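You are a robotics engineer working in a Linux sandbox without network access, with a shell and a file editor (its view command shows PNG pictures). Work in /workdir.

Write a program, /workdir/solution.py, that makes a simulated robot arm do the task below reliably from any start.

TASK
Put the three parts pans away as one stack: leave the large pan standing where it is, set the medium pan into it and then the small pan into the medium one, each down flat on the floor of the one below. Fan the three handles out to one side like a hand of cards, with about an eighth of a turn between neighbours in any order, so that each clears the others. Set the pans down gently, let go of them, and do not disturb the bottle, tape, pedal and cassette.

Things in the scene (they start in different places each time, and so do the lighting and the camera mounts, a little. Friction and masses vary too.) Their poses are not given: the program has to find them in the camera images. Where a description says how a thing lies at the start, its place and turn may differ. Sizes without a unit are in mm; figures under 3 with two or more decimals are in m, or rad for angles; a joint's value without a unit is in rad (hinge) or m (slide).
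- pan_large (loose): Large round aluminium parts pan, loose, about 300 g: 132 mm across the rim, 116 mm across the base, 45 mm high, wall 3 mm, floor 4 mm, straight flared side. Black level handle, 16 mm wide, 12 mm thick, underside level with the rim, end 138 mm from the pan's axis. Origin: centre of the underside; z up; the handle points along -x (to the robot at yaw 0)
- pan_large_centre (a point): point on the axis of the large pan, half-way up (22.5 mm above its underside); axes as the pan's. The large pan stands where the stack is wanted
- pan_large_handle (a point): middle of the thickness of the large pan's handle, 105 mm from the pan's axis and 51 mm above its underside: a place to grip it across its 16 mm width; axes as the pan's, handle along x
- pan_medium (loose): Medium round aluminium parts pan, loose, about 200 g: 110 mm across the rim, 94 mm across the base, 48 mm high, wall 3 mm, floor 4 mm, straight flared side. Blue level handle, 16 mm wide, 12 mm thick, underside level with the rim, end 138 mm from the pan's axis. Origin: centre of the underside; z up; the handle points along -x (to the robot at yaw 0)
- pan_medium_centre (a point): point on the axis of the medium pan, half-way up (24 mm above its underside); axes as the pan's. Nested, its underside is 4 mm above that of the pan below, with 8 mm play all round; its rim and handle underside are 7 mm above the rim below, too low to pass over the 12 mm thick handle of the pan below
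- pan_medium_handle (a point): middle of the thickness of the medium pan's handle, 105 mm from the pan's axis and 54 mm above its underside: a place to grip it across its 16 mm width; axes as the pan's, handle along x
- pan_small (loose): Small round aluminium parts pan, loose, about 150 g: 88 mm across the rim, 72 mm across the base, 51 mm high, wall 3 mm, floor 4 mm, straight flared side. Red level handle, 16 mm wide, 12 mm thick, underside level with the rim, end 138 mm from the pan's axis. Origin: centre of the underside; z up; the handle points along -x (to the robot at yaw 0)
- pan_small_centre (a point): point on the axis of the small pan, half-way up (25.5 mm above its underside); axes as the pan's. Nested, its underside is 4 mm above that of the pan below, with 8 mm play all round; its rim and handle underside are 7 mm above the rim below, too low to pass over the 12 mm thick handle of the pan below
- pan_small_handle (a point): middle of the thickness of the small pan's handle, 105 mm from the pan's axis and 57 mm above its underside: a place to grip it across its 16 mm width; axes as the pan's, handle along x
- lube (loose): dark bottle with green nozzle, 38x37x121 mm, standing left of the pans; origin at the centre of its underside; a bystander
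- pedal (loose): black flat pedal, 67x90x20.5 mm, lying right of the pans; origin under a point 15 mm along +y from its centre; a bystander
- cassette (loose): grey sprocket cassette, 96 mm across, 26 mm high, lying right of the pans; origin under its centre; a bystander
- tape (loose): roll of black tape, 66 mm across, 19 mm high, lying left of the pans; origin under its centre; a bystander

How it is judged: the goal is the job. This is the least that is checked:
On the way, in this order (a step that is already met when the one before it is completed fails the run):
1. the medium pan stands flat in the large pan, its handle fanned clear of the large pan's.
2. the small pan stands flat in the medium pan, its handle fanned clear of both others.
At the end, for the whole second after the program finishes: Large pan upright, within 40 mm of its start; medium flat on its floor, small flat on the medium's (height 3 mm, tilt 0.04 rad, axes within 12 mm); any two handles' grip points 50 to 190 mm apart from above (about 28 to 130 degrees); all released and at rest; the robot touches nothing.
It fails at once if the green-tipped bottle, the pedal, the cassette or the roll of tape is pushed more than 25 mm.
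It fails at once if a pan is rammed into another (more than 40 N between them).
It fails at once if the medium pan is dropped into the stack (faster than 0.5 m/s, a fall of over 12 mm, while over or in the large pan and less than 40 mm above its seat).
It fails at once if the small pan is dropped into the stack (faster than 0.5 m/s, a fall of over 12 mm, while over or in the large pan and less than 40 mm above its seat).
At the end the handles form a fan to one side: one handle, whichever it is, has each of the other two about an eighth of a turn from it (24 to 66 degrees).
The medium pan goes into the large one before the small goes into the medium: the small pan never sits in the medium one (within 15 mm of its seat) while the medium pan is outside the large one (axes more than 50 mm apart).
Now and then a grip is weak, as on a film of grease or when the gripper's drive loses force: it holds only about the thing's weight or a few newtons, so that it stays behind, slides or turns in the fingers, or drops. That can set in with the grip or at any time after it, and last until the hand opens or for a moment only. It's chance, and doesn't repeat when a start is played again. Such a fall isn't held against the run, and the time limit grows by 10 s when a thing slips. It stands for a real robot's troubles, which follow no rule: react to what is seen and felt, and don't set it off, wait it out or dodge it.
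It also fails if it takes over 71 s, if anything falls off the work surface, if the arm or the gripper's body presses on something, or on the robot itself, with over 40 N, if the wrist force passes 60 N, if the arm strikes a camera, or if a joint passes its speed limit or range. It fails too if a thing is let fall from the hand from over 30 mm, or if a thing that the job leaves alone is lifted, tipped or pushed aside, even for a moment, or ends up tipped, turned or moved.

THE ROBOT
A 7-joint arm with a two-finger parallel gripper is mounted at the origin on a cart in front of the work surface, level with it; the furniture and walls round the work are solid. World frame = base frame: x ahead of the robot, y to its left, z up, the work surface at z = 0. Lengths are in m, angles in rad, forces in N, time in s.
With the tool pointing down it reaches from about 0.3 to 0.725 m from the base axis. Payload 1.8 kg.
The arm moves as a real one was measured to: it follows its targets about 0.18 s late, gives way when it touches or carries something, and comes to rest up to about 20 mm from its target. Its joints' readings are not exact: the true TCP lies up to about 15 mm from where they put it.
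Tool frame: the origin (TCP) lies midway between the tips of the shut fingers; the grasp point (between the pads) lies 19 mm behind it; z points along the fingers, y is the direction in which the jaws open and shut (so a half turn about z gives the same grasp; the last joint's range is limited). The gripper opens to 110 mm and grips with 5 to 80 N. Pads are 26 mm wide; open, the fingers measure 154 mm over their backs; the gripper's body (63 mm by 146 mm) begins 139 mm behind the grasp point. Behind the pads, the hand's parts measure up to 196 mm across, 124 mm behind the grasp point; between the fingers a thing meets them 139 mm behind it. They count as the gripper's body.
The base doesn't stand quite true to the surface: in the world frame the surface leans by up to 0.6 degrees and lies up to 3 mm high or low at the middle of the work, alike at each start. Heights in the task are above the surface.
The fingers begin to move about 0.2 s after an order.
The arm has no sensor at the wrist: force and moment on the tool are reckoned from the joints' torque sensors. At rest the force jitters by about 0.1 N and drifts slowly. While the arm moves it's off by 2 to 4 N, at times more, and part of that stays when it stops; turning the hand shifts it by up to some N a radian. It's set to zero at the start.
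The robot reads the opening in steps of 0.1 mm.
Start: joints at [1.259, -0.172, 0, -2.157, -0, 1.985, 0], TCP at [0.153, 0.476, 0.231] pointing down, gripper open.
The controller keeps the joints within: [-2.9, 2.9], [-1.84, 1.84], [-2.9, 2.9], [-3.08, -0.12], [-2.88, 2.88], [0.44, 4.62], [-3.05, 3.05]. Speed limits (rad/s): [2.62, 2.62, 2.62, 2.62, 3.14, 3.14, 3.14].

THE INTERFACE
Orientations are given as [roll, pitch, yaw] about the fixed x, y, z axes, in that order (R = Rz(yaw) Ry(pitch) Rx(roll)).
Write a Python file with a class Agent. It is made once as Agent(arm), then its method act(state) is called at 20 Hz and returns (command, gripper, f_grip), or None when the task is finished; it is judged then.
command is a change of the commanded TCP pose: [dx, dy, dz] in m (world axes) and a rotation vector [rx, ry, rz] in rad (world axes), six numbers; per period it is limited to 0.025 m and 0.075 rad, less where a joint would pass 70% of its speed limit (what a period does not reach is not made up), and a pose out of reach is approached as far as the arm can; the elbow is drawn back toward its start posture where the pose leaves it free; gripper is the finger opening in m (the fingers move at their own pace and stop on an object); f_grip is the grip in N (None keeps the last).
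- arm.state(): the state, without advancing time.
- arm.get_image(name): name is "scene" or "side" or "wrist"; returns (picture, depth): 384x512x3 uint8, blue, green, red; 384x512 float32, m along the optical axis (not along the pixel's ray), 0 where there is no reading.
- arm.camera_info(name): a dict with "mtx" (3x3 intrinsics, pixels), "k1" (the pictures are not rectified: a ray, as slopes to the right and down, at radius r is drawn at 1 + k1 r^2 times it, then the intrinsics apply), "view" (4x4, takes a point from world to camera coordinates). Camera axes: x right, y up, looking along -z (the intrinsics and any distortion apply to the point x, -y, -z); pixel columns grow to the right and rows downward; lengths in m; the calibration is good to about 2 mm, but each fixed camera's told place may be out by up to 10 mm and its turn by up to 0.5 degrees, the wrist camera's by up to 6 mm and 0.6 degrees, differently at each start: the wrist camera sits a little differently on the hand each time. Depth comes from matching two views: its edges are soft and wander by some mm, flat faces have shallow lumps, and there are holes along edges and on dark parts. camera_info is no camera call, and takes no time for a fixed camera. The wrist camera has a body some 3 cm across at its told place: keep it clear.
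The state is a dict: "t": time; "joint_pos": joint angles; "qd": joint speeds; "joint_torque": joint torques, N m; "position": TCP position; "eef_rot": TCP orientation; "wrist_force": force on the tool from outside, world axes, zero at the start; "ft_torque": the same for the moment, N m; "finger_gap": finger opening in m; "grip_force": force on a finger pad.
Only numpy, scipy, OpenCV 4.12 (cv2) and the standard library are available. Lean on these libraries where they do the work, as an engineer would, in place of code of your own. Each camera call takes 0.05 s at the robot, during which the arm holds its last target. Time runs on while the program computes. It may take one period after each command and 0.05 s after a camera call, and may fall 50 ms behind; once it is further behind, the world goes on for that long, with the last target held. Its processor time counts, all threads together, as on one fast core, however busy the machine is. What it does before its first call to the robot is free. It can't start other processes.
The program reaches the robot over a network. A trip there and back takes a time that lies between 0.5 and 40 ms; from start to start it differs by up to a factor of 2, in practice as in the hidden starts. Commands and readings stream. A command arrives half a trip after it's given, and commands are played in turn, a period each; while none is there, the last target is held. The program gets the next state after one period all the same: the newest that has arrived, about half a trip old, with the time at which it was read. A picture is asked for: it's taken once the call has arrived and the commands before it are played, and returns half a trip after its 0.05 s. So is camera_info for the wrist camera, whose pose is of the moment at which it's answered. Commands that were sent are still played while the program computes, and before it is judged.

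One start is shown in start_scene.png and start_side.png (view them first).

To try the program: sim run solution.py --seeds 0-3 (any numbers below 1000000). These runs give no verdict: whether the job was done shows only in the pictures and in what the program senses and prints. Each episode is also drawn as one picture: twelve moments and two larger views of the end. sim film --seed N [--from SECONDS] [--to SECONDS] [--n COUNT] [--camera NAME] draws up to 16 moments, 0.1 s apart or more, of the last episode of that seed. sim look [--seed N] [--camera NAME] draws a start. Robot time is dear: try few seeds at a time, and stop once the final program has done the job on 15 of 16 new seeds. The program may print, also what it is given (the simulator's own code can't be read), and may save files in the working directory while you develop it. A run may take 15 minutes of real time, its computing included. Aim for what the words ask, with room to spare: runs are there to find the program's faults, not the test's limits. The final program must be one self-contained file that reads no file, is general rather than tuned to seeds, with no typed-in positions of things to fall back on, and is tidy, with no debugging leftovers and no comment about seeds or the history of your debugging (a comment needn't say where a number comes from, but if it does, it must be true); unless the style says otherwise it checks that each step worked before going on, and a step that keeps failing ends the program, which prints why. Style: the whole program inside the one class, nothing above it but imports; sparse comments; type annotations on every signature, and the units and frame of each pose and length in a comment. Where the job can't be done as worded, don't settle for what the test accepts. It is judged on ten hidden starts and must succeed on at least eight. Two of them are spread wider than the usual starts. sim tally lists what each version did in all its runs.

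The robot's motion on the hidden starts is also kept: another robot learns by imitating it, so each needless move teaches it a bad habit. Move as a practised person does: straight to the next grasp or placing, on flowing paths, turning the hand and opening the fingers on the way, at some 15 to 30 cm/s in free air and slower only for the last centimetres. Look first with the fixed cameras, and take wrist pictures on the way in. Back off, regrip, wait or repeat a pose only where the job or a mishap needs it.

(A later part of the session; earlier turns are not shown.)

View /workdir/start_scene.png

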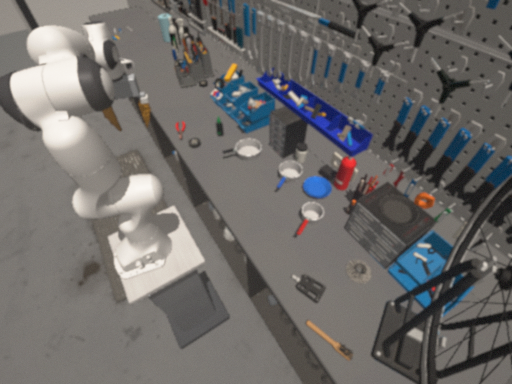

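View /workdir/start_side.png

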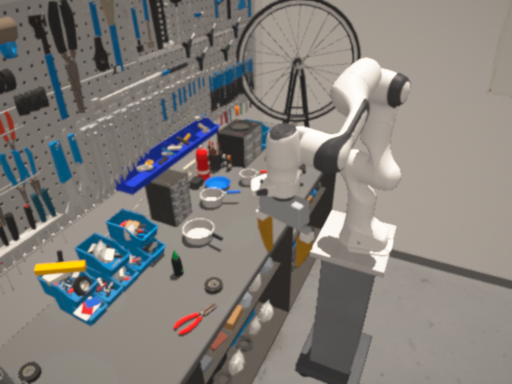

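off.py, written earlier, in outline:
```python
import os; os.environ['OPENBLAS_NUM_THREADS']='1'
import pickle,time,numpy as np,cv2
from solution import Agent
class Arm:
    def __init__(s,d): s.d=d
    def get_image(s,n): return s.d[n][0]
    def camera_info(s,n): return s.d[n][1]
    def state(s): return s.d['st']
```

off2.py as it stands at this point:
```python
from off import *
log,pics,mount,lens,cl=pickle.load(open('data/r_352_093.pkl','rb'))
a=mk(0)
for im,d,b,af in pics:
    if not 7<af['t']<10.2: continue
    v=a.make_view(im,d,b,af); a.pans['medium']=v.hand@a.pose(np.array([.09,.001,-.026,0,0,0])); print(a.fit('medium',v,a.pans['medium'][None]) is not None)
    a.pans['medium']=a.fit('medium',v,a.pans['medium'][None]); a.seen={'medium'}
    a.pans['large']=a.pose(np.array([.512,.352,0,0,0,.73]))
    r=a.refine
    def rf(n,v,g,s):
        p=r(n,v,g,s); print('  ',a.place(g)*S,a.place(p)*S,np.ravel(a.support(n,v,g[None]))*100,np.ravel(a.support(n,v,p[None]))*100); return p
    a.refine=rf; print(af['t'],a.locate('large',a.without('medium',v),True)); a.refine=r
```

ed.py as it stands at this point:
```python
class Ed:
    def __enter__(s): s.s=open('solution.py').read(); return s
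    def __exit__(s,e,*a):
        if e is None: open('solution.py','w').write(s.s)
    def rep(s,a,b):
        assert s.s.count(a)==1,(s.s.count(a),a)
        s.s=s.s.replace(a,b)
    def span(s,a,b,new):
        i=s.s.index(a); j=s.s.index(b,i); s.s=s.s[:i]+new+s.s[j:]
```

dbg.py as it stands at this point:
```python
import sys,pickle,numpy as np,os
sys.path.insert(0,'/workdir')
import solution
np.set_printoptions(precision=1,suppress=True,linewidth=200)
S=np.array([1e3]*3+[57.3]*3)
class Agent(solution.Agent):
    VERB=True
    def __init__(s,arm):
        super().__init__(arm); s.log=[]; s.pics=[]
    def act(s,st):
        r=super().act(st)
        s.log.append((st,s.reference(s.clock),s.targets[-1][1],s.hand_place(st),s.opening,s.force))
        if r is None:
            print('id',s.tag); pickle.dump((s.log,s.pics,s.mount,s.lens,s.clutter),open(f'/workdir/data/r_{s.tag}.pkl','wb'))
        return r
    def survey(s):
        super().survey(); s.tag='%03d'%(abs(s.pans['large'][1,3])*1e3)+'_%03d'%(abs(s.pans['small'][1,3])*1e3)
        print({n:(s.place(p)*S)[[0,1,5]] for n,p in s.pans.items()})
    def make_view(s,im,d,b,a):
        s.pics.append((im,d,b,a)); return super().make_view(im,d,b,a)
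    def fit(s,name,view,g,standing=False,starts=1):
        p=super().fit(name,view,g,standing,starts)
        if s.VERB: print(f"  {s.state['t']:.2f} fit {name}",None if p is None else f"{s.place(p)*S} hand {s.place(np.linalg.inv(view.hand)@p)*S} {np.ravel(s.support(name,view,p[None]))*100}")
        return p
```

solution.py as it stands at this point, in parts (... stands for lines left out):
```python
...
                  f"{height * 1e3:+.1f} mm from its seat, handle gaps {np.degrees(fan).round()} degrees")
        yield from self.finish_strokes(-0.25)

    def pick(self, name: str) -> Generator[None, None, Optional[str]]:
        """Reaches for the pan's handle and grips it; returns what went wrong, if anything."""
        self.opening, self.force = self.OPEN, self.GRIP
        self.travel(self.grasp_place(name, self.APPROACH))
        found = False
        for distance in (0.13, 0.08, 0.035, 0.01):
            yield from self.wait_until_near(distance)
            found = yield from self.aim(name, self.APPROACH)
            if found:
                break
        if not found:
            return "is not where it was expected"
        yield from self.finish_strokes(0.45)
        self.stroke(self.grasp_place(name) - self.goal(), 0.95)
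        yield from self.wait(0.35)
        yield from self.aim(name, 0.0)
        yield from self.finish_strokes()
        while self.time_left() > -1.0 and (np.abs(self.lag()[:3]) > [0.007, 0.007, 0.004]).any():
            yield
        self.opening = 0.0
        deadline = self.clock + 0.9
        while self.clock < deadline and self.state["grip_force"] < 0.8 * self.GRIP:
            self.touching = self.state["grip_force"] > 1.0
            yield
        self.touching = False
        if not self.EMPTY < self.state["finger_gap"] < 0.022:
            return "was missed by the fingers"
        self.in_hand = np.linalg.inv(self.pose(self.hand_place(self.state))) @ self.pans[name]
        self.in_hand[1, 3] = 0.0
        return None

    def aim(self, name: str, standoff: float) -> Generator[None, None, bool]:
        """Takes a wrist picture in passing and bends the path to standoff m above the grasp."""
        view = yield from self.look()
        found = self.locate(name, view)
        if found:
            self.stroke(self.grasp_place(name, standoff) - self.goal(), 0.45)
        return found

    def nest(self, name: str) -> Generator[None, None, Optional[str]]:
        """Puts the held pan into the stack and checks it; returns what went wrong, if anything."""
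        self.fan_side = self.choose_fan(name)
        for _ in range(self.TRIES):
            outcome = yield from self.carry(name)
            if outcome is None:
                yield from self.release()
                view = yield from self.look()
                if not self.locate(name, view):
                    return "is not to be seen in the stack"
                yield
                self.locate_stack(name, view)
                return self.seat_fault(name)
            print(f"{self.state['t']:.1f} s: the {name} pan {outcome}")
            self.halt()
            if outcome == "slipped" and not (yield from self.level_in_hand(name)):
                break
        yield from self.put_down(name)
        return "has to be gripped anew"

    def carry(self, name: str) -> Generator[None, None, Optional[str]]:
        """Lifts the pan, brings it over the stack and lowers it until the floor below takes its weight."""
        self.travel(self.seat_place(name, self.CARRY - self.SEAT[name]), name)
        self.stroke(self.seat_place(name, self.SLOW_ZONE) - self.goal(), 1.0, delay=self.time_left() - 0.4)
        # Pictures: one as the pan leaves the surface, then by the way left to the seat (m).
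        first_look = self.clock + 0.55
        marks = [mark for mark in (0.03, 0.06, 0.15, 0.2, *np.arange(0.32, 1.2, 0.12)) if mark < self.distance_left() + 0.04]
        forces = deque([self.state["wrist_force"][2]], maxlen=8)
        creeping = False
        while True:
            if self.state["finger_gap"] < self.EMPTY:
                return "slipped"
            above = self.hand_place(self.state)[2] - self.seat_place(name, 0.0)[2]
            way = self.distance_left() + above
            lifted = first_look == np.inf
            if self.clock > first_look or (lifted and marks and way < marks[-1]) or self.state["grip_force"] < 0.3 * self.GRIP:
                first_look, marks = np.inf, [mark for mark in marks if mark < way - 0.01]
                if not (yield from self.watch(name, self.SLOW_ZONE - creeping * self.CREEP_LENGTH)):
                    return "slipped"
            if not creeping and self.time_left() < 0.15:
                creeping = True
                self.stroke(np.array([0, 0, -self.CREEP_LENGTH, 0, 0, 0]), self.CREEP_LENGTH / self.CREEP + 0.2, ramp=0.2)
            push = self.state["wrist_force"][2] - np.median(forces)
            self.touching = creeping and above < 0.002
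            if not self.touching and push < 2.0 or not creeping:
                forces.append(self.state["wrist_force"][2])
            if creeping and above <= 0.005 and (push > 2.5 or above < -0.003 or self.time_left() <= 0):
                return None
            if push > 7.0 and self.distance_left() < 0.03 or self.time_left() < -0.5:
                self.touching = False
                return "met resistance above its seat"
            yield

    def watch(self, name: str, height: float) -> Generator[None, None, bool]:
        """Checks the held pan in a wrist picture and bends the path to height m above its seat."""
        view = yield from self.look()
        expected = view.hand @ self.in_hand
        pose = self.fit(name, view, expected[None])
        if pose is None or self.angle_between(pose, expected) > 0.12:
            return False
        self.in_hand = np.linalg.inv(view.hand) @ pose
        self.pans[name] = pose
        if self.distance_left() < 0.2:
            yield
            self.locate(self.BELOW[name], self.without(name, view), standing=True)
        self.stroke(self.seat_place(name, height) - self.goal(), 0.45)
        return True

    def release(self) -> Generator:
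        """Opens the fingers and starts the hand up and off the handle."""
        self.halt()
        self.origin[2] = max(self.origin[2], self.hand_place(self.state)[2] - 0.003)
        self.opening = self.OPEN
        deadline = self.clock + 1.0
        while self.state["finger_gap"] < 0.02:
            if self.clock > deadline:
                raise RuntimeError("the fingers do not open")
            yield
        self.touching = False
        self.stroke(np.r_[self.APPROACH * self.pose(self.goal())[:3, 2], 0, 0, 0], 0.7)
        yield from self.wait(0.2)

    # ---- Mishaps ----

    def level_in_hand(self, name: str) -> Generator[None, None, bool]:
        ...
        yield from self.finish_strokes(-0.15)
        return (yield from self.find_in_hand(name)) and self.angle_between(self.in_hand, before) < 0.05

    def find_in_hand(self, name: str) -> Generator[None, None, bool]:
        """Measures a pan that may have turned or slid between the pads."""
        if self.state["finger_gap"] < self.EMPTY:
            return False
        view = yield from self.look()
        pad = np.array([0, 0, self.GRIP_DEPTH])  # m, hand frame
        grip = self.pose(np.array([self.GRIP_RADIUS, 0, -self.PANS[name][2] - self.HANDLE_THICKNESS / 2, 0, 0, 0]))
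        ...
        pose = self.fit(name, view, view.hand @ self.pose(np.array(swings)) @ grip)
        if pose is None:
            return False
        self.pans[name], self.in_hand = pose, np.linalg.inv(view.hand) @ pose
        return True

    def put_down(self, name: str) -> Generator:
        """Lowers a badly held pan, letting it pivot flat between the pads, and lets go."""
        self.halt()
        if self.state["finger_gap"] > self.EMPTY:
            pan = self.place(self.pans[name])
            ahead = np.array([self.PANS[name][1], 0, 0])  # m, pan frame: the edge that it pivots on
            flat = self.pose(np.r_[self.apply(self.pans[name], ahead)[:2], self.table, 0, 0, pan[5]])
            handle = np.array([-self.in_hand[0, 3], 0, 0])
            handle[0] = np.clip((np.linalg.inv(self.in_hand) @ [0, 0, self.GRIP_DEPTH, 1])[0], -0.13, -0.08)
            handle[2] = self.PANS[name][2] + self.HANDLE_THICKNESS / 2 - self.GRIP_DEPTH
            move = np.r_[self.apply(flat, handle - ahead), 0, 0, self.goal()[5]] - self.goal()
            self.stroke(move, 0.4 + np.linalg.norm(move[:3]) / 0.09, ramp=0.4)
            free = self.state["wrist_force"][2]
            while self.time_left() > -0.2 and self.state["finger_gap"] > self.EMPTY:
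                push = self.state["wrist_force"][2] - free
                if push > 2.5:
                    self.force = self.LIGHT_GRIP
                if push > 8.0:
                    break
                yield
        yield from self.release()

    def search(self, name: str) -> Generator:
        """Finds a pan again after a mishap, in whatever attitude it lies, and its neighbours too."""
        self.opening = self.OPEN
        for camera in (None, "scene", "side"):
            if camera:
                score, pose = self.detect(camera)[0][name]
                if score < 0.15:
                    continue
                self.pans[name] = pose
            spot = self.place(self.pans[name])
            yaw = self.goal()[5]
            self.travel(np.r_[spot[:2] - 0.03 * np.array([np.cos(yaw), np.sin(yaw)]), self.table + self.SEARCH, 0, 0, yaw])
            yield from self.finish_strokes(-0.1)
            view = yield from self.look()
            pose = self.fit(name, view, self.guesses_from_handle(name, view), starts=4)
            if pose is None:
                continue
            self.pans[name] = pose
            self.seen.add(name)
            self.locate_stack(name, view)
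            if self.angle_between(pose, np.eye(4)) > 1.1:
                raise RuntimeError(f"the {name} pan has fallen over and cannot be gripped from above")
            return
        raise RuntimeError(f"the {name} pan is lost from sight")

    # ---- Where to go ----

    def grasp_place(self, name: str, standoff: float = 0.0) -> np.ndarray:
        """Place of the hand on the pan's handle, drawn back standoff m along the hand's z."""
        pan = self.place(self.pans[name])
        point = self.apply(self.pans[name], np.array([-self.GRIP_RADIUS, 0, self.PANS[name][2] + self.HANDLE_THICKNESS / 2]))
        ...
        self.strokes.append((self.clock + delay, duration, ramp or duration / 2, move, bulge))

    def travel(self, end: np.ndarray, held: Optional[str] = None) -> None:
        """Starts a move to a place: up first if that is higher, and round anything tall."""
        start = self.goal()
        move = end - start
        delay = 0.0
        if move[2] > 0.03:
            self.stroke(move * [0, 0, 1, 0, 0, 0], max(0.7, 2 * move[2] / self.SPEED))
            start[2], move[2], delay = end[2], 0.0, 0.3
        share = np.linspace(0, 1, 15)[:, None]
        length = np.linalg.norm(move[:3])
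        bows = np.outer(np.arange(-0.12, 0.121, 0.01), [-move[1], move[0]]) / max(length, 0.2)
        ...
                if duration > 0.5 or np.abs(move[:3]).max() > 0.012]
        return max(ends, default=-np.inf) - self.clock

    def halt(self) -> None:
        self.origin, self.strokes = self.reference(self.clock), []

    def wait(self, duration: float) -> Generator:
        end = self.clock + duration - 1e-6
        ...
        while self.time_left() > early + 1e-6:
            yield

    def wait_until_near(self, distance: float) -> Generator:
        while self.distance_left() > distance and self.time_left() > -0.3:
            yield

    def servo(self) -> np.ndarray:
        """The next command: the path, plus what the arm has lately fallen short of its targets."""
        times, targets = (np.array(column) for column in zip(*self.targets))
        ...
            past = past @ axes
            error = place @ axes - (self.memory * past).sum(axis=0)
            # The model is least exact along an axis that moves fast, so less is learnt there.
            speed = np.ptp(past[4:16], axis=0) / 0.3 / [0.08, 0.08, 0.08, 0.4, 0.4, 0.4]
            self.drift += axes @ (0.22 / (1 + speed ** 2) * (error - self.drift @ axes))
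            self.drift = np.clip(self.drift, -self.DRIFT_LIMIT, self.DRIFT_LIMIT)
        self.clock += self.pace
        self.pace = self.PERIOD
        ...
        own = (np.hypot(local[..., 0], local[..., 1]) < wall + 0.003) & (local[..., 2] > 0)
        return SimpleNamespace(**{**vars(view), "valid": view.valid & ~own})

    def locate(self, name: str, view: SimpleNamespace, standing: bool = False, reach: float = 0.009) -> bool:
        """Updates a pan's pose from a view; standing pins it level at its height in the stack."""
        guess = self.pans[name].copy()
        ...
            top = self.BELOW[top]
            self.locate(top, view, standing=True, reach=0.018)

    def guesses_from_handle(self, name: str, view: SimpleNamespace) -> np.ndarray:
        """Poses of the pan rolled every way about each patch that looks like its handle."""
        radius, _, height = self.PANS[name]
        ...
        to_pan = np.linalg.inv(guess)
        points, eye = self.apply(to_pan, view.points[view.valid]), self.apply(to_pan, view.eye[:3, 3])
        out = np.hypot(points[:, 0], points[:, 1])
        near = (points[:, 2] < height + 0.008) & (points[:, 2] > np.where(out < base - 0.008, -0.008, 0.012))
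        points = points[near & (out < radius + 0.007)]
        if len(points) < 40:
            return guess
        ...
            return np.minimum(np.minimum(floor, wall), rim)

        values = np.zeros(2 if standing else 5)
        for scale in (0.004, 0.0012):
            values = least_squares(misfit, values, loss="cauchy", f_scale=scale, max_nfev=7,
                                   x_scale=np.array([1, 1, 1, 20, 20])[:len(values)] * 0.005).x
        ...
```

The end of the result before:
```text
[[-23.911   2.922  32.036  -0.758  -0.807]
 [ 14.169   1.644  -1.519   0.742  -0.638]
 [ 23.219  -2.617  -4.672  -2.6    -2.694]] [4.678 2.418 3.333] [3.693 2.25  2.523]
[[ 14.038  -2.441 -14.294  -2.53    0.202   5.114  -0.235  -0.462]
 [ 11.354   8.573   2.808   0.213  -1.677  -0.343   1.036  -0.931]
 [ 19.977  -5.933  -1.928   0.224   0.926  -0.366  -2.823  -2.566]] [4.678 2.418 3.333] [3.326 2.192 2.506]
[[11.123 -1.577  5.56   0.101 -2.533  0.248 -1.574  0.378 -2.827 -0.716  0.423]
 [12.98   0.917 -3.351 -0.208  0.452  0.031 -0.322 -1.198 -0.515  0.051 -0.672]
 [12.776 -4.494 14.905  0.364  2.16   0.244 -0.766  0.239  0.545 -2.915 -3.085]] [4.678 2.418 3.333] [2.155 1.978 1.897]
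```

```bash
cd /workdir; cat > off2.py <<'E'
from off import *
for tag,k,ih,med,lo,hi in(('307_029',1,[.0932,.001,-.038],[.610,.313,.004,0,0,-.665],14,16),('069_284',5,[.089,.0018,-.036],[.605,.061,.003,0,0,0],12,14)):
  log,pics,mount,lens,cl=pickle.load(open(f'data/r_{tag}.pkl','rb'))
  a=mk(k)
  for im,d,b,af in pics:
    if not lo<af['t']<hi: continue
    v=a.make_view(im,d,b,af); a.pans['small']=v.hand@a.pose(np.r_[ih,0,0,0])
    a.pans['small']=a.fit('small',v,a.pans['small'][None]); a.seen={'medium'}
    a.pans['medium']=a.pose(np.array(med))
    r=a.refine
    def rf(n,v,g,s):
        p=r(n,v,g,s); print('  ',a.place(g)*S,a.place(p)*S,np.ravel(a.support(n,v,g[None]))*100,np.ravel(a.support(n,v,p[None]))*100); return p
    a.refine=rf; print(af['t'],a.locate('medium',a.without('small',v),True)); a.refine=r
E
python3 off2.py
```

```text
1 t 0.124 0.036 mount corr [-1.5 -0.7 -2.2] 4139 [array([584., 307.,  10.]), array([ 611., -224.,  -40.]), array([590., -29.,   0.])] ('large', -1.0)
   [610.  313.    2.1  -0.2  -1.3 -38.1] [610.9 310.3   2.2  -0.2  -1.3 -38.1] [25.  0.] [22.9  0. ]
14.4083 True
   [613.  307.    3.1  -0.1  -1.4 -38.1] [613.  310.9   3.1  -0.1  -1.4 -38.1] [14.6  0. ] [10.4  0. ]
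14.625 False
   [610.  304.    4.8   0.   -1.4 -38.1] [607.8 297.    4.8   0.   -1.4 -38.1] [16.7  0. ] [ 6.2 22.9]
15.1833 False
   [610.  310.    4.    0.   -1.4 -38.1] [605.5 300.2   4.    0.   -1.4 -38.1] [39.6  0. ] [18.8 16.7]
15.4 False
5 t 0.121 0.035 mount corr [-2.8 -0.6  3.9] 4250 [array([581.,  70., -44.]), array([623., 256., -40.]), array([ 596., -284.,  -22.])] ('large', 1.0)
   [605.   55.    0.1  -1.6  -0.4  -0. ] [604.1  56.2   0.1  -1.6  -0.4  -0. ] [47.9  0. ] [47.9  0. ]
12.2167 True
   [608.   58.    1.4  -1.5  -0.5   0. ] [604.8  57.1   1.4  -1.5  -0.5   0. ] [35.4  0. ] [33.3  0. ]
12.4333 True
   [602.   52.    3.4  -1.4  -0.7   0. ] [594.5  49.8   3.3  -1.4  -0.7   0. ] [10.4  0. ] [ 6.2 25. ]
13.2 False
   [605.   58.    3.6  -1.3  -0.7   0. ] [598.5  51.4   3.7  -1.3  -0.7   0. ] [41.7  0. ] [18.8 12.5]
13.4167 False
```

```bash
cd /workdir; python3 - <<'E'
from ed import *
with Ed() as e:
    e.span("    def pick(","    def watch(",'''    def pick(self, name: str) -> Generator[None, None, Optional[str]]:
        """Reaches for the pan's handle and grips it; returns what went wrong, if anything."""
        self.opening, self.force = self.OPEN, self.GRIP
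        move = self.grasp_place(name) - self.goal()
        if np.linalg.norm(move[:3]) < 0.025 and np.abs(move[3:]).max() < 0.3:
            self.stroke(move, 0.55)
        elif not (yield from self.approach(name)):
            return "is not where it was expected"
        yield from self.finish_strokes()
        while self.time_left() > -1.0 and (np.abs(self.lag()[:3]) > [0.007, 0.007, 0.004]).any():
            yield
        self.opening = 0.0
        deadline = self.clock + 0.65
        while self.clock < deadline and self.state["grip_force"] < 0.8 * self.GRIP:
            self.touching = self.state["grip_force"] > 1.0
            yield
        self.touching = False
        if not self.EMPTY < self.state["finger_gap"] < 0.022 or self.state["grip_force"] < 0.5 * self.GRIP:
            yield from self.release()
            return "is not firmly in the fingers"
        self.in_hand = np.linalg.inv(self.pose(self.hand_place(self.state))) @ self.pans[name]
        self.in_hand[1, 3] = 0.0
        return None

    def approach(self, name: str) -> Generator[None, None, bool]:
        """Swings over the handle and starts down onto it, once the wrist camera has found the pan."""
        self.travel(self.grasp_place(name, self.APPROACH))
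        for share in (0.25, 0.4, 0.55):
            while self.time_left() > -0.3 and (self.distance_left() > 0.13 or self.share_in_picture(name) < share):
                yield
            if (yield from self.aim(name, self.APPROACH)):
                break
        else:
            return False
        yield from self.finish_strokes(0.45)
        self.stroke(self.grasp_place(name) - self.goal(), 0.95)
        yield from self.wait(0.35)
        return (yield from self.aim(name, 0.0))

    def aim(self, name: str, standoff: float) -> Generator[None, None, bool]:
        """Takes a wrist picture in passing and bends the path to standoff m above the grasp."""
        view = yield from self.look()
        found = self.locate(name, view, None if name in self.seen else 0.0)
        if found:
            self.stroke(self.grasp_place(name, standoff) - self.goal(), 0.45)
        else:
            self.halt() if standoff == 0 else None
        return found

    def nest(self, name: str) -> Generator[None, None, Optional[str]]:
        """Puts the held pan into the stack and checks it; returns what went wrong, if anything."""
        self.fan_side = self.choose_fan(name)
        for _ in range(2):
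            trouble = yield from self.carry(name)
            if not trouble:
                yield from self.release()
                self.stroke(np.r_[self.APPROACH * self.pose(self.goal())[:3, 2], 0, 0, 0], 0.7)
                yield from self.wait(0.2)
                view = yield from self.look()
                if not self.locate(name, view):
                    return "is not to be seen in the stack"
                yield
                self.locate_stack(name, view)
                return self.seat_fault(name)
            print(f"{self.state['t']:.1f} s: the {name} pan {trouble}")
            self.halt(0.1)
            if not (yield from self.find_in_hand(name)):
                break
            tipped = self.angle_between(self.in_hand, np.eye(4))
            if tipped > 0.5 or self.state["grip_force"] < 0.5 * self.GRIP or (tipped > 0.2 and self.underside(name) < 0.01):
                break
        yield from self.put_down(name)
        return "has to be gripped anew"

    def carry(self, name: str) -> Generator[None, None, Optional[str]]:
        """Lifts the pan, brings it over the stack and lowers it until the floor below takes its weight."""
        self.travel(self.seat_place(name, self.CARRY - self.SEAT[name]), name)
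        self.stroke(self.seat_place(name, self.SLOW_ZONE) - self.goal(), 1.0, delay=self.time_left() - 0.4)
        # Pictures: as the pan leaves the surface, by the way left to the seat (m), and when the grip stirs.
        first_look, gap = self.clock + 0.55, None
        marks = [mark for mark in (0.03, 0.06, 0.15, 0.2, *np.arange(0.3, 1.2, 0.1)) if mark < self.distance_left() + 0.04]
        forces = deque([self.state["wrist_force"][2]], maxlen=8)
        creeping = False
        while True:
            if self.state["finger_gap"] < self.EMPTY:
                return "slipped"
            above = self.hand_place(self.state)[2] - self.seat_place(name, 0.0)[2]
            way = self.distance_left() + above
            if gap is None:
                due = self.clock > first_look
            else:
                due = (bool(marks) and way < marks[-1]) or abs(self.state["finger_gap"] - gap) > 0.001
            if (due or self.state["grip_force"] < 0.3 * self.GRIP) and not self.touching:
                gap, marks = self.state["finger_gap"], [mark for mark in marks if mark < way - 0.01]
                if not (yield from self.watch(name, self.SLOW_ZONE - creeping * self.CREEP_LENGTH)):
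                    return "slipped"
            if not creeping and self.time_left() < 0.25:
                creeping = True
                self.stroke(np.array([0, 0, -self.CREEP_LENGTH, 0, 0, 0]), self.CREEP_LENGTH / self.CREEP + 0.2, ramp=0.2)
            push = self.state["wrist_force"][2] - np.median(forces)
            self.touching = creeping and above < 0.002
            if not creeping or (push < 2.0 and not self.touching):
                forces.append(self.state["wrist_force"][2])
            if creeping and above <= 0.005 and (push > 2.5 or above < -0.003 or self.time_left() <= 0):
                return None
            if push > 7.0 or self.time_left() < -0.5:
                self.touching = False
                return "met resistance on the way to its seat"
            yield

''')
    e.rep('''        else:
            self.halt() if standoff == 0 else None
''','')
    e.rep('''        return (yield from self.aim(name, 0.0))
''','''        if (yield from self.aim(name, 0.0)):
            return True
        self.halt()
        return False
''')
    e.rep('''        if self.distance_left() < 0.2:
            yield
            self.locate(self.BELOW[name], self.without(name, view), standing=True)
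''','''        if self.distance_left() < 0.2:
            yield
            self.track_stack(name, view)
''')
    e.span("    def release(","    def find_in_hand(",'''    def release(self) -> Generator:
        """Stops pressing down and opens the fingers."""
        self.halt()
        self.origin[2] = max(self.origin[2], self.hand_place(self.state)[2] - 0.003)
        self.opening, self.force = self.OPEN, self.GRIP
        deadline = self.clock + 1.5
        while self.state["finger_gap"] < 0.02:
            if self.clock > deadline:
                raise RuntimeError("the fingers do not open")
            yield
        self.touching = False

    # ---- Mishaps ----

''')
    e.rep('''        if self.state["finger_gap"] < self.EMPTY:
            return False
        view = yield from self.look()
        pad''','''        yield from self.wait(0.15)
        if self.state["finger_gap"] < self.EMPTY:
            return False
        view = yield from self.look()
        pad''')
    e.rep('''        self.pans[name], self.in_hand = pose, np.linalg.inv(view.hand) @ pose
        return True
''','''        self.pans[name], self.in_hand = pose, np.linalg.inv(view.hand) @ pose
        self.track_stack(name, view)
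        return True

    def underside(self, name: str) -> float:
        """Height (m) of the pan's lowest point above the surface."""
        return float(self.apply(self.pans[name], self.outlines[name].floor)[:, 2].min() - self.table)
''')
    e.span("    def put_down(","    # ---- Where to go",'''    def put_down(self, name: str) -> Generator:
        """Lowers a badly held pan, letting it pivot flat between the pads, and lets go."""
        if self.state["finger_gap"] > self.EMPTY:
            _, base, height = self.PANS[name]
            pan = self.pose(self.hand_place(self.state)) @ self.in_hand
            edge = np.array([base * np.sign(pan[0, 0] * pan[0, 2] + pan[1, 0] * pan[1, 2]), 0, 0])  # m, pan frame: lands first
            pads = self.apply(np.linalg.inv(self.in_hand), np.array([0, 0, self.GRIP_DEPTH]))  # m, pan frame
            flat = self.pose(np.r_[self.apply(pan, edge)[:2], self.table, 0, 0, self.goal()[5]])
            end = self.apply(flat, np.array([pads[0], 0, height - self.GRIP_DEPTH]) - edge)
            move = np.r_[end, 0, 0, self.goal()[5]] - self.goal()
            self.stroke(move, 0.45 + np.linalg.norm(move[:3]) / 0.08, ramp=0.4)
            free = self.state["wrist_force"][2]
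            while self.time_left() > -0.2 and self.state["finger_gap"] > self.EMPTY:
                push = self.state["wrist_force"][2] - free
                self.touching = push > 2.5
                if self.touching:
                    self.force = self.LIGHT_GRIP
                if push > 8.0:
                    break
                yield
        yield from self.release()

    def search(self, name: str) -> Generator:
        """Finds a pan again after a mishap, in whatever attitude it lies, and the stack with it."""
        yield from self.finish_strokes()
        yield from self.wait(0.15)
        for source in ("here", "above", "scene", "side"):
            if source in ("scene", "side"):
                score, pose = self.detect(source)[0][name]
                if score < 0.15:
                    continue
                self.pans[name] = pose
            if source != "here":
                yaw = self.goal()[5]
                spot = self.pans[name][:2, 3] - 0.02 * np.array([np.cos(yaw), np.sin(yaw)])
                self.travel(np.r_[spot * min(1, 0.66 / np.linalg.norm(spot)), self.table + self.SEARCH, 0, 0, yaw])
                yield from self.finish_strokes(-0.1)
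            view = yield from self.look()
            pose = self.fit(name, view, self.guesses_from_handle(name, view), starts=4)
            if pose is None:
                continue
            self.pans[name] = pose
            self.seen.add(name)
            self.seen.discard("large")
            self.locate_stack(name, view)
            if self.angle_between(pose, np.eye(4)) > 1.1:
                raise RuntimeError(f"the {name} pan has fallen over and cannot be gripped from above")
            return
        raise RuntimeError(f"the {name} pan is lost from sight")

''')
    e.rep('''        if move[2] > 0.03:
            self.stroke(move * [0, 0, 1, 0, 0, 0], max(0.7, 2 * move[2] / self.SPEED))
            start[2], move[2], delay = end[2], 0.0, 0.3
''','''        if move[2] > 0.02 or (held and self.underside(held) < self.CARRY - 0.015):
            rise = move * [0, 0, 1, 1, 1, 0]
            duration = max(0.7, 2 * rise[2] / self.SPEED, 2 * np.abs(rise[3:]).max() / self.TURN)
            self.stroke(rise, duration)
            start, move = start + rise, move - rise
            delay = duration - (0.4 if np.abs(rise[3:]).max() < 0.15 else 0.1)
''')
    e.rep('up first if that is higher','up and level first if need be')
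    e.rep('''    def halt(self) -> None:
        self.origin, self.strokes = self.reference(self.clock), []
''','''    def halt(self, back: float = 0.0) -> None:
        """Ends the path where it was back s ago."""
        self.origin, self.strokes = self.reference(self.clock - back), []
''')
    e.span("    def wait_until_near(","    def servo(","")
    e.rep('''            speed = np.ptp(past[4:16], axis=0) / 0.3 / [0.08, 0.08, 0.08, 0.4, 0.4, 0.4]
''','''            speed = np.ptp(past[4:16], axis=0) / 0.3 / [0.08, 0.08, 0.08, 0.4, 0.4, 0.4]
            speed[0] = np.hypot(speed[0], speed[2] / 2)
''')
    e.span("    def locate(","    def guesses_from_handle(",'''    def share_in_picture(self, name: str) -> float:
        """How much of the pan's rim the wrist camera should have in its picture now."""
        eye = self.pose(self.hand_place(self.state)) @ self.mount
        pixels, _ = self.project(self.apply(self.pans[name], self.outlines[name].rim), np.linalg.inv(eye), self.lens)
        return float(((pixels > 0) & (pixels < 2 * np.array(self.wrist_rays.shape[1::-1]))).all(axis=1).mean())

    def locate(self, name: str, view: SimpleNamespace, stands_at: Optional[float] = None) -> bool:
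        """Updates a pan's pose from a view; stands_at pins it level, that many m above the surface."""
        guess = self.pans[name]
        if stands_at is not None:
            x, y, _, _, _, yaw = self.place(guess)
            level = np.array([x, y, view.plane @ [x, y, 1] + stands_at, view.plane[1], -view.plane[0], 0])
            guess = self.pose(level) @ self.pose(np.array([0, 0, 0, 0, 0, yaw]))
        reach = 0.012 if name in self.seen else 0.042  # m
        shifts = np.mgrid[-reach:reach + 1e-6:0.003, -reach:reach + 1e-6:0.003].reshape(2, -1).T
        guesses = np.repeat(guess[None], len(shifts), axis=0)
        guesses[:, :2, 3] += shifts[np.argsort(np.linalg.norm(shifts, axis=1))]
        pose = self.fit(name, view, guesses, stands_at is not None)
        if pose is None:
            return False
        if not self.seen:
            # The fixed camera's error, and the arm's, are much the same for all that it found.
            error = pose[:3, 3] - self.pans[name][:3, 3]
            self.clutter[:, :2] += error[:2]
            for other in self.pans.values():
                other[:3, 3] += error
        self.pans[name] = pose
        self.seen.add(name)
        return True

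    def track_stack(self, top: str, view: SimpleNamespace) -> None:
        """Follows the pans that are stacked before this one by their outermost rim."""
        view = self.without(top, view)
        medium_in_large = np.linalg.inv(self.pans["large"]) @ self.pans["medium"]
        if top == "medium":
            self.locate("large", view, self.SEAT["large"])
        elif self.locate("large", self.without("medium", view), self.SEAT["large"]):
            self.pans["medium"] = self.pans["large"] @ medium_in_large

    def locate_stack(self, top: str, view: SimpleNamespace) -> None:
        """Updates each pan that is stacked before this one."""
        self.track_stack(top, view)
        if top == "small":
            self.locate("medium", self.without(top, view), self.SEAT["medium"])

''')
    e.rep('''        near = (points[:, 2] < height + 0.008) & (points''','''        margin = 0.004 if standing else 0.008  # m
        near = (points[:, 2] < height + margin) & (points''')
    e.rep("(out < radius + 0.007)]","(out < radius + margin + 0.001)]")
    e.rep("for scale in (0.004, 0.0012):","for scale in (margin / 2, 0.001):")
    e.rep("TRIES = 4","TRIES = 6")
E
cat > inj.py <<'E'
import sys; sys.path.insert(0,'/workdir')
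import dbg, json, numpy as np
CFG=json.load(open('/workdir/inj.json'))
class Agent(dbg.Agent):
    VERB=CFG.get('verb',True)
    def __init__(s,arm):
        super().__init__(arm); s.ev=None; s.done=set()
    def carry(s,name):
        c=CFG['ev'].get(s.tag,CFG['ev']['*']).get(name)
        if c and name not in s.done:
            s.done.add(name); s.ev=dict(c,t0=s.state['t'],on=None)
        return (yield from super().carry(name))
    def act(s,st):
        if s.ev and s.ev['on'] is not None and s.ev['kind']=='grease': st=dict(st,grip_force=70.*(st['grip_force']>1))
        r=super().act(st); e=s.ev
        if r is None or not e: return r
        c,g,f=r
        if e['on'] is None and st['t']>=e['t0']+e.get('t',0) and s.distance_left()<e.get('d',9): e['on']=st['t']; print('INJECT',round(st['t'],2),e)
        if e['on'] is not None:
            if g>.02 or st['t']>e['on']+e.get('dur',99): s.ev=None
            elif e['kind']=='drop': g=.0185
            else: f=5.
        return c,g,f
E
cat > inj.json <<'E'
{"ev":{"*":{},"019_254":{"medium":{"kind":"grease","t":0},"small":{"kind":"drop","t":0.9,"dur":0.4}},
"307_029":{"medium":{"kind":"grease","t":1.0},"small":{"kind":"grease","d":0.12}},
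"069_284":{"medium":{"kind":"drop","d":0.12,"dur":0.4},"small":{"kind":"drop","d":0.02,"dur":0.4}}}}
E
sim run inj.py --seeds 2-4
```

```text
seed 2: ran (25.82 s, 0.38 s of it while the program computed)
  peaks (forces smoothed over 0.04 s; joint_speed as a share of its limit): {'wrist_N': 4.68, 'joint_speed': 0.38}
  printed:
    {'large': array([584.,  19., -10.]), 'medium': array([563., 421., -20.]), 'small': array([ 620., -254.,  -40.])}
      2.16 fit medium [582.7 413.2   5.9   0.   -1.7 -16.6] hand [ 183.6  -44.4 -137.2    0.5   -1.1  -19.6] [16.7  0. ]
      2.67 fit medium [582.1 411.4   3.7  -0.1  -1.7 -17.3] hand [ 102.4    0.6 -107.3   -0.1   -0.2   -2.2] [68.8  0. ]
    INJECT 3.58 {'kind': 'grease', 't': 0, 't0': 3.575, 'on': 3.575}
      4.30 fit medium None
    4.3 s: the medium pan slipped
      4.57 fit medium [529.2 414.   45.3   1.7  43.2 -14.9] hand [ 26.2  -0.5 -80.6   0.3  43.3   0.6] [93.8  0. ]
      4.57 fit large None
    7.0 s: the medium pan has to be gripped anew
      7.25 fit medium [520.5 416.4   2.8  -0.1  -1.6 -16.9] hand [ 93.   -0.4 -27.5   0.1  -1.5  -1.2] [62.5  0. ]
      7.25 fit large None
      9.32 fit medium [522.6 410.9  50.5  -0.   -0.8 -17.1] hand [ 91.6  -1.2 -33.4  -0.    0.8   0.3] [64.6  0. ]
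      9.85 fit medium [549.4 332.7  88.6  -1.3   0.6  -7. ] hand [ 91.7  -1.1 -33.4  -0.1   0.8   0.3] [64.6  0. ]
      10.22 fit medium [566.  252.3  89.   -0.7   1.3   2.9] hand [ 91.7  -1.1 -33.4   0.    0.8   0.2] [66.7  0. ]
      10.58 fit medium [578.6 172.3  91.6   0.5   1.   13.2] hand [ 91.5  -1.  -33.5   0.    0.9   0.2] [64.6  0. ]
      10.63 fit large [604.9   7.9   6.1  -1.1  -1.5  -9.8] hand [  80.3 -167.8 -117.6   -1.5   -1.8  -22.8] [37.5  0. ]
      11.01 fit medium [591.7  82.8  92.1   0.6   0.1  25.1] hand [ 91.6  -1.  -33.4  -0.    0.9   0.2] [64.6  0. ]
      11.06 fit large [603.5   5.6   3.   -1.3  -1.4  -9.8] hand [  68.7  -77.  -121.3   -2.3   -1.1  -34.7] [54.2  0. ]
      11.22 fit medium [596.8  38.7  95.2  -0.1  -0.9  30.2] hand [ 91.5  -1.2 -33.3  -0.1   0.9   0.2] [64.6  0. ]
      11.28 fit large [602.4   4.6   1.3  -1.5  -1.2  -9. ] hand [  76.4  -33.5 -126.8   -2.6    0.1  -39. ] [29.2  0. ]
      11.85 fit medium [599.1   5.7  41.1  -2.    0.3  36. ] hand [ 91.6  -0.9 -33.4   0.    0.9   0.3] [66.7  0. ]
      11.90 fit large None
      12.07 fit medium [597.8   1.5  15.   -2.1   1.2  36.6] hand [ 91.5  -0.8 -33.4   0.1   0.8   0.5] [66.7  0. ]
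      12.12 fit large [601.2   8.2   0.7  -1.3  -1.2  -8.1] hand [ 98.4   3.1 -47.6   0.5   0.  -44.3] [22.9  0. ]
      13.34 fit medium [604.3   8.8   4.3  -1.7   0.2  35.4] hand [ 91.5  -1.8 -32.7   0.2   1.4  -1.1] [64.6  0. ]
      13.39 fit large [601.2   8.9   0.3  -1.3  -1.2  -8.1] hand [ 88.9   0.2 -36.5  -0.8   1.  -44.6] [58.3  0. ]
    13.4 s: medium pan nested, 3.2 mm off centre, tilt 0.004 rad, -0.1 mm from its seat, handle gaps [43.] degrees
      14.51 fit small [ 633.2 -275.6    6.7   -1.    -1.7  -39.7] hand [  74.8 -175.9 -113.1   -0.5   -0.3  -46.3] [20.8  0. ]
      15.48 fit small [ 631.8 -275.5    2.3   -1.4   -1.1  -38.3] hand [  95.4   -2.2 -111.8   -0.6    0.7   -0.9] [81.2  0. ]
      17.05 fit small [ 637.7 -270.3   42.    -0.    -1.6  -37.3] hand [ 88.5   1.5 -35.4   0.1   0.2   1.5] [72.9  0. ]
    INJECT 17.3 {'kind': 'drop', 't': 0.9, 'dur': 0.4, 't0': 16.3833, 'on': 17.3}
      17.62 fit small [ 627.4 -164.1   74.8   -0.4    2.5  -43.1] hand [ 84.8   0.3 -42.2  -0.2   3.9   0.9] [72.9  0. ]
      17.68 fit large [600.9   6.8  -2.3  -1.7  -0.7  -8.1] hand [ -54.9  105.  -115.4   -0.7    0.3   36. ] [60.4  0. ]
      17.84 fit small None
    17.8 s: the small pan slipped
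      18.11 fit small None
    18.5 s: the small pan has to be gripped anew
      18.74 fit small [ 611.5 -125.3    7.1   -0.     3.3  -47.6] hand [ 112.4  -18.8 -116.3    0.8    5.1    2. ] [58.3  0. ]
      18.74 fit large [602.7   7.1   0.3  -1.5  -0.9  -7. ] hand [   5.7   60.4 -118.6    0.3   -0.    42.5] [72.9  0. ]
      18.74 fit medium [605.9   5.3   4.4  -1.7   0.2  32.2] hand [   9.3   61.6 -114.6    0.2   -0.2   81.8] [77.1  0. ]
      18.93 fit small [ 611.1 -125.3    7.1   -0.2    3.4  -47.6] hand [ 112.2  -19.5 -116.1    0.7    5.2    1.8] [60.4  0. ]
      19.60 fit small [ 609.8 -126.     5.3   -0.4    3.5  -47. ] hand [  93.2    2.7 -112.4   -0.5    2.1    0.7] [79.2  0. ]
      21.17 fit small [ 620.7 -118.8   41.7    0.6    0.9  -45.4] hand [ 87.1  -0.2 -38.7   0.    0.3   0.7] [72.9  0. ]
      21.22 fit large [600.7   6.4  -1.1  -1.6  -0.7  -7. ] hand [-16.6  71.6 -83.3  -2.4  -0.8  39.2] [66.7  0. ]
      21.64 fit small [605.9 -37.8  83.4   0.1  -1.2 -49.2] hand [ 87.   -0.2 -38.7  -0.    0.5   0.7] [72.9  0. ]
      21.69 fit large [603.5   7.1   2.   -1.4  -1.   -7. ] hand [  48.7   26.6 -119.1   -0.3    0.3   42.9] [50.  0.]
      22.36 fit small [599.2   5.1  43.8  -1.3  -1.2 -52. ] hand [ 87.   -0.4 -38.7  -0.3   0.5   0.8] [72.9  0. ]
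      22.41 fit large [603.5  10.    2.8  -1.1  -1.1  -8.4] hand [ 84.5   6.8 -79.5   0.8  -0.6  44.3] [45.8  0. ]
      22.58 fit small [602.6   4.8  21.1  -0.9  -1.1 -52.1] hand [ 87.   -0.1 -38.8   0.1   0.5   0.8] [72.9  0. ]
      22.63 fit large [603.8  11.    2.4  -1.   -1.1  -8.4] hand [ 82.3   4.9 -57.2   0.8  -0.6  44.4] [62.5  0. ]
      23.85 fit small [607.3   7.9  10.4   0.1  -1.4 -55. ] hand [ 86.9   0.1 -38.3  -0.    1.   -0.8] [75.  0.]
      23.90 fit large [603.5  12.    2.5  -1.   -1.1  -8.7] hand [ 81.   -0.6 -46.    0.6   0.7  45.5] [62.5  0. ]
      23.90 fit medium [606.6  11.    6.6  -1.4  -0.2  30.7] hand [ 83.8   1.3 -42.    0.9   0.1  84.9] [66.7  0. ]
    23.9 s: small pan nested, 3.3 mm off centre, tilt 0.001 rad, -0.3 mm from its seat, handle gaps [46. 39.] degrees
    id 019_254
seed 3: ran (31.47 s, 0.5 s of it while the program computed)
  peaks (forces smoothed over 0.04 s; joint_speed as a share of its limit): {'wrist_N': 19.83, 'joint_speed': 0.34}
  printed:
    {'large': array([584., 307.,  10.]), 'medium': array([ 611., -224.,  -40.]), 'small': array([590., -29.,   0.])}
      3.38 fit medium [ 622.8 -233.8    2.9   -0.6   -1.2  -39.5] hand [ 167.8  -39.7 -117.6   -0.5   -1.4   -8.6] [22.9  0. ]
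      3.83 fit medium [ 620.3 -233.9    2.3   -0.8   -0.9  -39.7] hand [101.5   5.6 -98.3   0.4  -0.3  -0.4] [62.5  0. ]
      5.40 fit medium [ 623.9 -222.8   53.8    0.5    0.   -36.8] hand [ 88.5   1.2 -32.5   0.2   0.3   2.1] [64.6  0. ]
    INJECT 5.7 {'kind': 'grease', 't': 1.0, 't0': 4.6833, 'on': 5.7}
      5.87 fit medium [ 608.5 -124.7   63.2    0.2   15.7  -38.6] hand [ 70.6  -1.1 -55.1   0.   15.8   0.7] [72.9  0. ]
    5.9 s: the medium pan slipped
      6.12 fit medium [589.3 -44.5  45.4   6.2  32.5 -38.6] hand [ 46.1   5.3 -73.4   6.3  32.4   0.6] [93.8  0. ]
      6.12 fit large None
    8.2 s: the medium pan has to be gripped anew
      8.51 fit medium [584.5 -45.8   1.6   0.1  -1.1 -41.7] hand [ 87.6  -4.  -42.4  -0.2  -0.6  -1.9] [66.7  0. ]
      8.51 fit large None
      11.13 fit medium [578.  -46.1  24.8  -1.4  -3.6 -40.6] hand [ 95.7  -0.1 -29.7  -0.   -3.7   1. ] [64.6  0. ]
      11.80 fit medium [582.5  92.4  86.2   0.6  -0.8 -38.3] hand [ 95.8   0.1 -29.5   0.2  -3.8   1.4] [60.4  0. ]
      11.85 fit large [605.  311.1  -1.4  -1.   -1.1  10.1] hand [ -21.6  182.3 -124.3   -3.5   -2.8   49.8] [56.2  0. ]
      12.27 fit medium [586.4 224.6  85.7   0.5   0.1 -36.4] hand [ 95.7   0.  -29.5  -0.   -3.8   1.5] [64.6  0. ]
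      12.32 fit large [607.  312.7   1.   -0.8  -1.4   8.9] hand [  63.7   81.6 -117.    -3.9   -3.8   46.9] [64.6  0. ]
      12.48 fit medium [591.2 288.9  83.5   0.3  -0.8 -35.4] hand [ 95.8   0.1 -29.5  -0.   -3.9   1.5] [62.5  0. ]
      12.53 fit large [607.8 313.4   1.8  -0.6  -1.5   8.2] hand [  98.8   29.3 -111.4   -3.    -3.5   45.2] [29.2  0. ]
      13.00 fit medium [599.7 308.1  43.7  -0.7  -0.7 -36.5] hand [ 95.8   0.  -29.5   0.   -3.9   1.5] [62.5  0. ]
      13.05 fit large [606.4 315.1   2.   -0.6  -1.6   8.6] hand [ 99.2  10.3 -70.9  -2.3  -4.4  46.6] [22.9  0. ]
      13.22 fit medium [605.8 310.8  22.   -0.2  -0.9 -36.9] hand [ 95.9  -0.1 -29.6   0.   -3.9   1.4] [62.5  0. ]
      13.27 fit large [605.7 315.6   2.1  -0.5  -1.5   8.6] hand [ 93.8   3.7 -49.6  -2.5  -3.8  47.1] [37.5  0. ]
      14.48 fit medium [607.7 313.8   5.9   0.8  -1.1 -38.5] hand [ 94.1   0.1 -30.    0.3  -2.7  -0.4] [62.5  0. ]
      14.53 fit large [604.8 316.    2.   -0.4  -1.5   8.2] hand [ 90.6  -0.  -33.9  -2.   -2.3  46.3] [60.4  0. ]
    14.5 s: medium pan nested, 3.7 mm off centre, tilt 0.005 rad, -0.2 mm from its seat, handle gaps [47.] degrees
      16.15 fit small None
      16.26 fit small None
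      16.38 fit small None
    16.4 s: the small pan is not where it was expected
      16.94 fit small [617.6  53.4  -1.4  -1.2  -0.3   5.3] hand [ 108.3   89.9 -116.9   -1.9   -0.4    5.8] [64.6  0. ]
      16.94 fit large None
      16.94 fit medium None
      17.12 fit small [617.7  53.1  -1.5  -1.5  -0.6   5.2] hand [ 108.7   89.4 -116.5   -1.9   -0.7    5.4] [62.5  0. ]
      17.93 fit small [619.7  54.8   0.5  -1.   -0.8   4. ] hand [ 100.7    2.8 -111.3    0.2    0.4   -1.6] [68.8  0. ]
      19.50 fit small [628.7  57.4  43.7  -0.7  -0.5   6.3] hand [ 92.5   2.3 -35.5   0.8   0.6   2.1] [62.5  0. ]
      19.55 fit large None
    INJECT 20.0 {'kind': 'grease', 'd': 0.12, 't0': 18.8333, 'on': 20.0}
      20.11 fit small [611.7 178.1  81.6  -0.8   3.4  24.9] hand [ 87.9   1.1 -42.9   0.7   5.    1.1] [62.5  0. ]
      20.16 fit large [605.7 307.9  -1.8  -1.   -0.8   8.9] hand [ 132.6  124.3 -124.5   -0.     1.2  -15. ] [35.4  0. ]
      20.32 fit small None
    20.3 s: the small pan slipped
      20.59 fit small [569.9 233.9  40.6  -2.9  39.   41.4] hand [ 33.3  -1.6 -83.2  -0.5  40.8   0.6] [93.8  0. ]
      20.59 fit large None
    23.0 s: the small pan has to be gripped anew
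      23.23 fit small [567.  224.5  -0.1  -1.3   0.   41.2] hand [ 92.8  -3.3 -33.3  -1.2  -0.4  -0.4] [66.7  0. ]
      23.23 fit large None
      23.23 fit medium None
      25.10 fit small [566.3 222.2  43.4  -1.4   0.6  42.6] hand [ 89.2   0.1 -37.    0.2   0.7   1.3] [66.7  0. ]
      25.15 fit large None
      26.02 fit small [601.5 307.2  52.5  -0.3  -4.4  53.5] hand [ 94.6   0.5 -27.5   0.3  -5.2   1. ] [66.7  0. ]
      26.07 fit large [607.9 352.2  -0.4  -1.   -1.    5.1] hand [134.9  23.6 -79.6   0.   -1.  -47.3] [14.6  0. ]
    26.1 s: the small pan met resistance on the way to its seat
      26.33 fit small [610.  313.   53.3   0.4  -9.1  54.2] hand [ 97.5   1.9 -21.3   1.5  -8.9   1.4] [64.6  0. ]
      26.33 fit large [607.5 353.2  -1.3  -1.   -0.9   5.6] hand [127.8  29.3 -75.6  -0.4   0.  -47.1] [16.7  0. ]
      27.06 fit small [602.3 313.1  55.8   0.1  -1.4  54.9] hand [ 96.1   1.4 -23.7   1.4  -7.1   1.1] [68.8  0. ]
      27.11 fit large [609.8 352.5  -0.8  -1.   -1.1   5.1] hand [137.7  20.  -76.2   4.1  -3.8 -48.8] [12.5  0. ]
      28.12 fit small [608.  345.1  46.7  -1.5   1.4  50.5] hand [ 96.    1.3 -23.8   1.2  -7.    1.2] [64.6  0. ]
      28.18 fit large [610.1 352.5   0.3  -0.9  -1.3   4.2] hand [109.5   6.9 -68.4   7.1  -5.  -45.4] [20.8  0. ]
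      28.34 fit small [612.8 346.9  22.1  -1.4   0.8  50.3] hand [ 96.3   1.3 -23.7   1.3  -7.3   1. ] [68.8  0. ]
      28.39 fit large [608.8 353.1   0.6  -0.9  -1.2   4.5] hand [101.3   9.5 -44.3   6.9  -5.  -44.9] [43.8  0. ]
      29.51 fit small [613.9 351.6   8.5  -1.2  -0.2  48. ] hand [ 96.8   1.3 -23.1   1.5  -7.1  -0.3] [66.7  0. ]
      29.56 fit large [608.3 353.6   0.5  -0.8  -1.2   4.4] hand [ 95.5   7.2 -31.1   5.8  -4.3 -44.1] [54.2  0. ]
      29.56 fit medium [614.4 357.4   4.5   0.2  -1.4 -39. ] hand [101.9   5.  -26.3   7.2   0.9 -87.1] [39.6  0. ]
    29.6 s: small pan nested, 5.9 mm off centre, tilt 0.004 rad, -0.1 mm from its seat, handle gaps [43. 44.] degrees
    id 307_029
seed 4: ran (27.53 s, 0.46 s of it while the program computed)
  peaks (forces smoothed over 0.04 s; joint_speed as a share of its limit): {'wrist_N': 16.9, 'joint_speed': 0.41}
  printed:
    {'large': array([581.,  70., -44.]), 'medium': array([623., 256., -40.]), 'small': array([ 596., -284.,  -22.])}
      2.63 fit medium [651.3 255.3   3.9   0.5  -1.4 -36.7] hand [ 180.5   -8.  -126.4    0.6   -1.1  -14.4] [12.5  0. ]
      3.10 fit medium [649.9 253.4   2.7   0.6  -1.3 -37.2] hand [ 103.    10.8 -103.7    0.4   -0.2   -0.4] [62.5  0. ]
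      4.67 fit medium [650.9 260.   54.9   0.8   0.4 -35.5] hand [ 88.5  -0.2 -33.4  -0.    0.4   1.2] [64.6  0. ]
    INJECT 5.22 {'kind': 'drop', 'd': 0.12, 'dur': 0.4, 't0': 3.95, 'on': 5.2167}
      5.33 fit medium [637.7 140.6  83.9  -0.8   1.5 -14.1] hand [ 88.4  -0.2 -33.4  -0.1   0.5   1.4] [62.5  0. ]
      5.38 fit large [607.2  64.2   2.5   0.1  -1.5 -45.3] hand [  80.8  -80.9 -115.9    1.2   -2.   -29.8] [45.8  0. ]
      5.55 fit medium [620.4  96.5  76.7  -0.3   6.3  -7.4] hand [ 83.5  -1.7 -45.9  -0.4   5.8   0. ] [66.7  0. ]
      5.60 fit large [605.9  63.7   1.7  -0.1  -1.4 -45.1] hand [  74.1  -36.4 -121.     0.1   -1.9  -37.7] [41.7  0. ]
      5.77 fit medium None
    5.8 s: the medium pan slipped
      6.03 fit medium None
    6.4 s: the medium pan has to be gripped anew
      6.65 fit medium None
      8.02 fit medium [611.3  64.2   5.1  -1.3  -1.3 -22.7] hand [  15.3  -28.  -178.8   -0.6   -1.2  -22.2] [91.7  0. ]
      8.02 fit large [606.8  60.1   1.1  -0.2  -1.6 -45.1] hand [  10.9  -32.1 -182.8    0.4   -1.4  -44.6] [83.3  0. ]
      8.19 fit medium [611.   64.    4.7  -1.1  -1.4 -22.8] hand [  12.6  -28.7 -178.3   -0.5   -1.6  -22.1] [89.6  0. ]
      9.11 fit medium [610.9  70.    5.8  -0.3  -1.1 -22.5] hand [  86.6   -4.7 -104.2    0.7   -0.9   -1.4] [77.1  0. ]
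      11.62 fit medium [623.9  66.2  51.6  -1.3  -1.2 -22. ] hand [101.7  -1.9  -8.1  -0.1  -0.9  -0. ] [54.2  0. ]
      11.68 fit large [616.9  53.3   1.8   0.4  -1.2 -58.1] hand [ 99.9 -15.4 -58.2   1.3  -0.3 -36.1] [18.8  0. ]
      12.68 fit medium [609.5  51.8  46.4  -1.   -1.3 -12.9] hand [101.8  -1.8  -8.1  -0.1  -1.   -0. ] [54.2  0. ]
      12.73 fit large None
      12.95 fit medium [608.8  52.   19.9  -1.1  -0.7 -12.9] hand [101.7  -1.9  -8.2  -0.3  -0.8   0.1] [54.2  0. ]
      13.00 fit large [616.6  53.7   1.8   0.3  -1.2 -57.5] hand [108.9   1.7 -26.3   0.9  -0.6 -44.5] [14.6  0. ]
      14.17 fit medium [617.2  53.1   5.6  -0.3  -1.  -13.9] hand [100.5  -2.6  -9.5  -0.2  -0.2  -1.3] [54.2  0. ]
      14.22 fit large [615.6  54.6   1.5   0.3  -1.1 -57.6] hand [ 98.6  -1.5 -13.5  -0.2  -0.5 -45. ] [52.1  0. ]
    14.2 s: medium pan nested, 2.3 mm off centre, tilt 0.004 rad, -0.0 mm from its seat, handle gaps [44.] degrees
      15.83 fit small [ 612.6 -297.4    4.4   -1.3   -0.8  -21. ] hand [ 134.9 -122.1 -117.6   -1.4   -0.6   -2.3] [29.2  0. ]
      16.35 fit small [ 608.9 -297.6    1.5   -1.3   -0.3  -19.9] hand [  99.8   -8.3 -106.5   -0.4   -0.7    1.3] [68.8  0. ]
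      17.92 fit small [ 613.2 -289.6   40.8   -0.6   -0.5  -17. ] hand [ 89.5   2.1 -36.8  -0.1   0.3   2.4] [66.7  0. ]
      18.68 fit small [623.5 -77.9  82.5  -0.1   0.2  10.3] hand [ 89.7   2.2 -36.7  -0.1   0.1   2.4] [68.8  0. ]
      18.73 fit large [613.2  44.9  -3.3  -0.4  -1.5 -57.6] hand [  96.6  125.2 -122.4   -0.4   -1.5  -65.5] [54.2  0. ]
      18.90 fit small [617.9  -5.9  86.9  -0.2   0.   20.7] hand [ 89.7   2.3 -36.8  -0.1   0.1   2.5] [66.7  0. ]
      18.95 fit large [614.7  45.4  -1.4  -0.3  -1.6 -57.9] hand [ 102.5   52.1 -125.    -0.4   -1.5  -76. ] [31.2  0. ]
    INJECT 18.95 {'kind': 'drop', 'd': 0.02, 'dur': 0.4, 't0': 17.25, 'on': 18.95}
      19.32 fit small [600.4  45.8  44.    0.5  10.5  29.4] hand [ 78.6   4.4 -69.7   2.   10.9   1.7] [75.  0.]
    19.3 s: the small pan slipped
      19.58 fit small None
    20.0 s: the small pan has to be gripped anew
      20.26 fit small [620.   43.8   7.9  -1.3  -0.1  18.4] hand [ 94.3   1.4 -87.8   0.3   0.8 -10.1] [70.8  0. ]
      20.26 fit large [615.6  48.3  -0.2  -0.1  -1.5 -57.7] hand [ 92.5   7.6 -95.6  -0.5   0.3 -86.2] [54.2  0. ]
      20.26 fit medium [614.1  46.3   3.8  -1.2  -1.  -11.9] hand [ 90.3   6.5 -91.6  -0.2   0.6 -40.4] [60.4  0. ]
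      20.44 fit small [620.   43.6   7.9  -1.3   0.   18.2] hand [ 92.9   1.4 -86.6   0.3   0.8 -10.3] [68.8  0. ]
      21.41 fit small [620.3  42.8   8.   -1.1   0.   17.1] hand [  86.4    1.3 -106.1    0.4    0.1   -4.3] [87.5  0. ]
      23.07 fit small [624.4  43.5  38.1  -1.5   0.3  18.8] hand [ 92.4   1.2 -39.8  -0.1   0.3   1.8] [66.7  0. ]
      23.12 fit large [615.6  49.3   0.5   0.   -1.4 -57.9] hand [ 85.6  10.2 -77.2   0.3  -0.1 -74.9] [43.8  0. ]
      25.43 fit small None
    25.4 s: the small pan is not to be seen in the stack
      26.10 fit small [616.   45.2   7.4  -1.3   0.6  31.6] hand [  87.6    4.8 -112.8    0.8    1.8    0.6] [85.4  0. ]
      26.10 fit large [615.9  47.3  -0.5  -0.2  -1.5 -57.7] hand [  88.4    7.  -120.8   -1.4    0.5  -88.7] [62.5  0. ]
      26.10 fit medium [614.3  45.    3.6  -1.2  -0.9 -11.7] hand [  85.9    5.7 -116.6   -0.6    1.4  -42.6] [70.8  0. ]
    26.1 s: small pan nested, 1.8 mm off centre, tilt 0.008 rad, -0.2 mm from its seat, handle gaps [46. 43.] degrees
    id 069_284
seed 2 drawn, picture: /workdir/pics/film_17_2.png
seed 3 drawn, picture: /workdir/pics/film_17_3.png
seed 4 drawn, picture: /workdir/pics/film_17_4.png
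3 run
```

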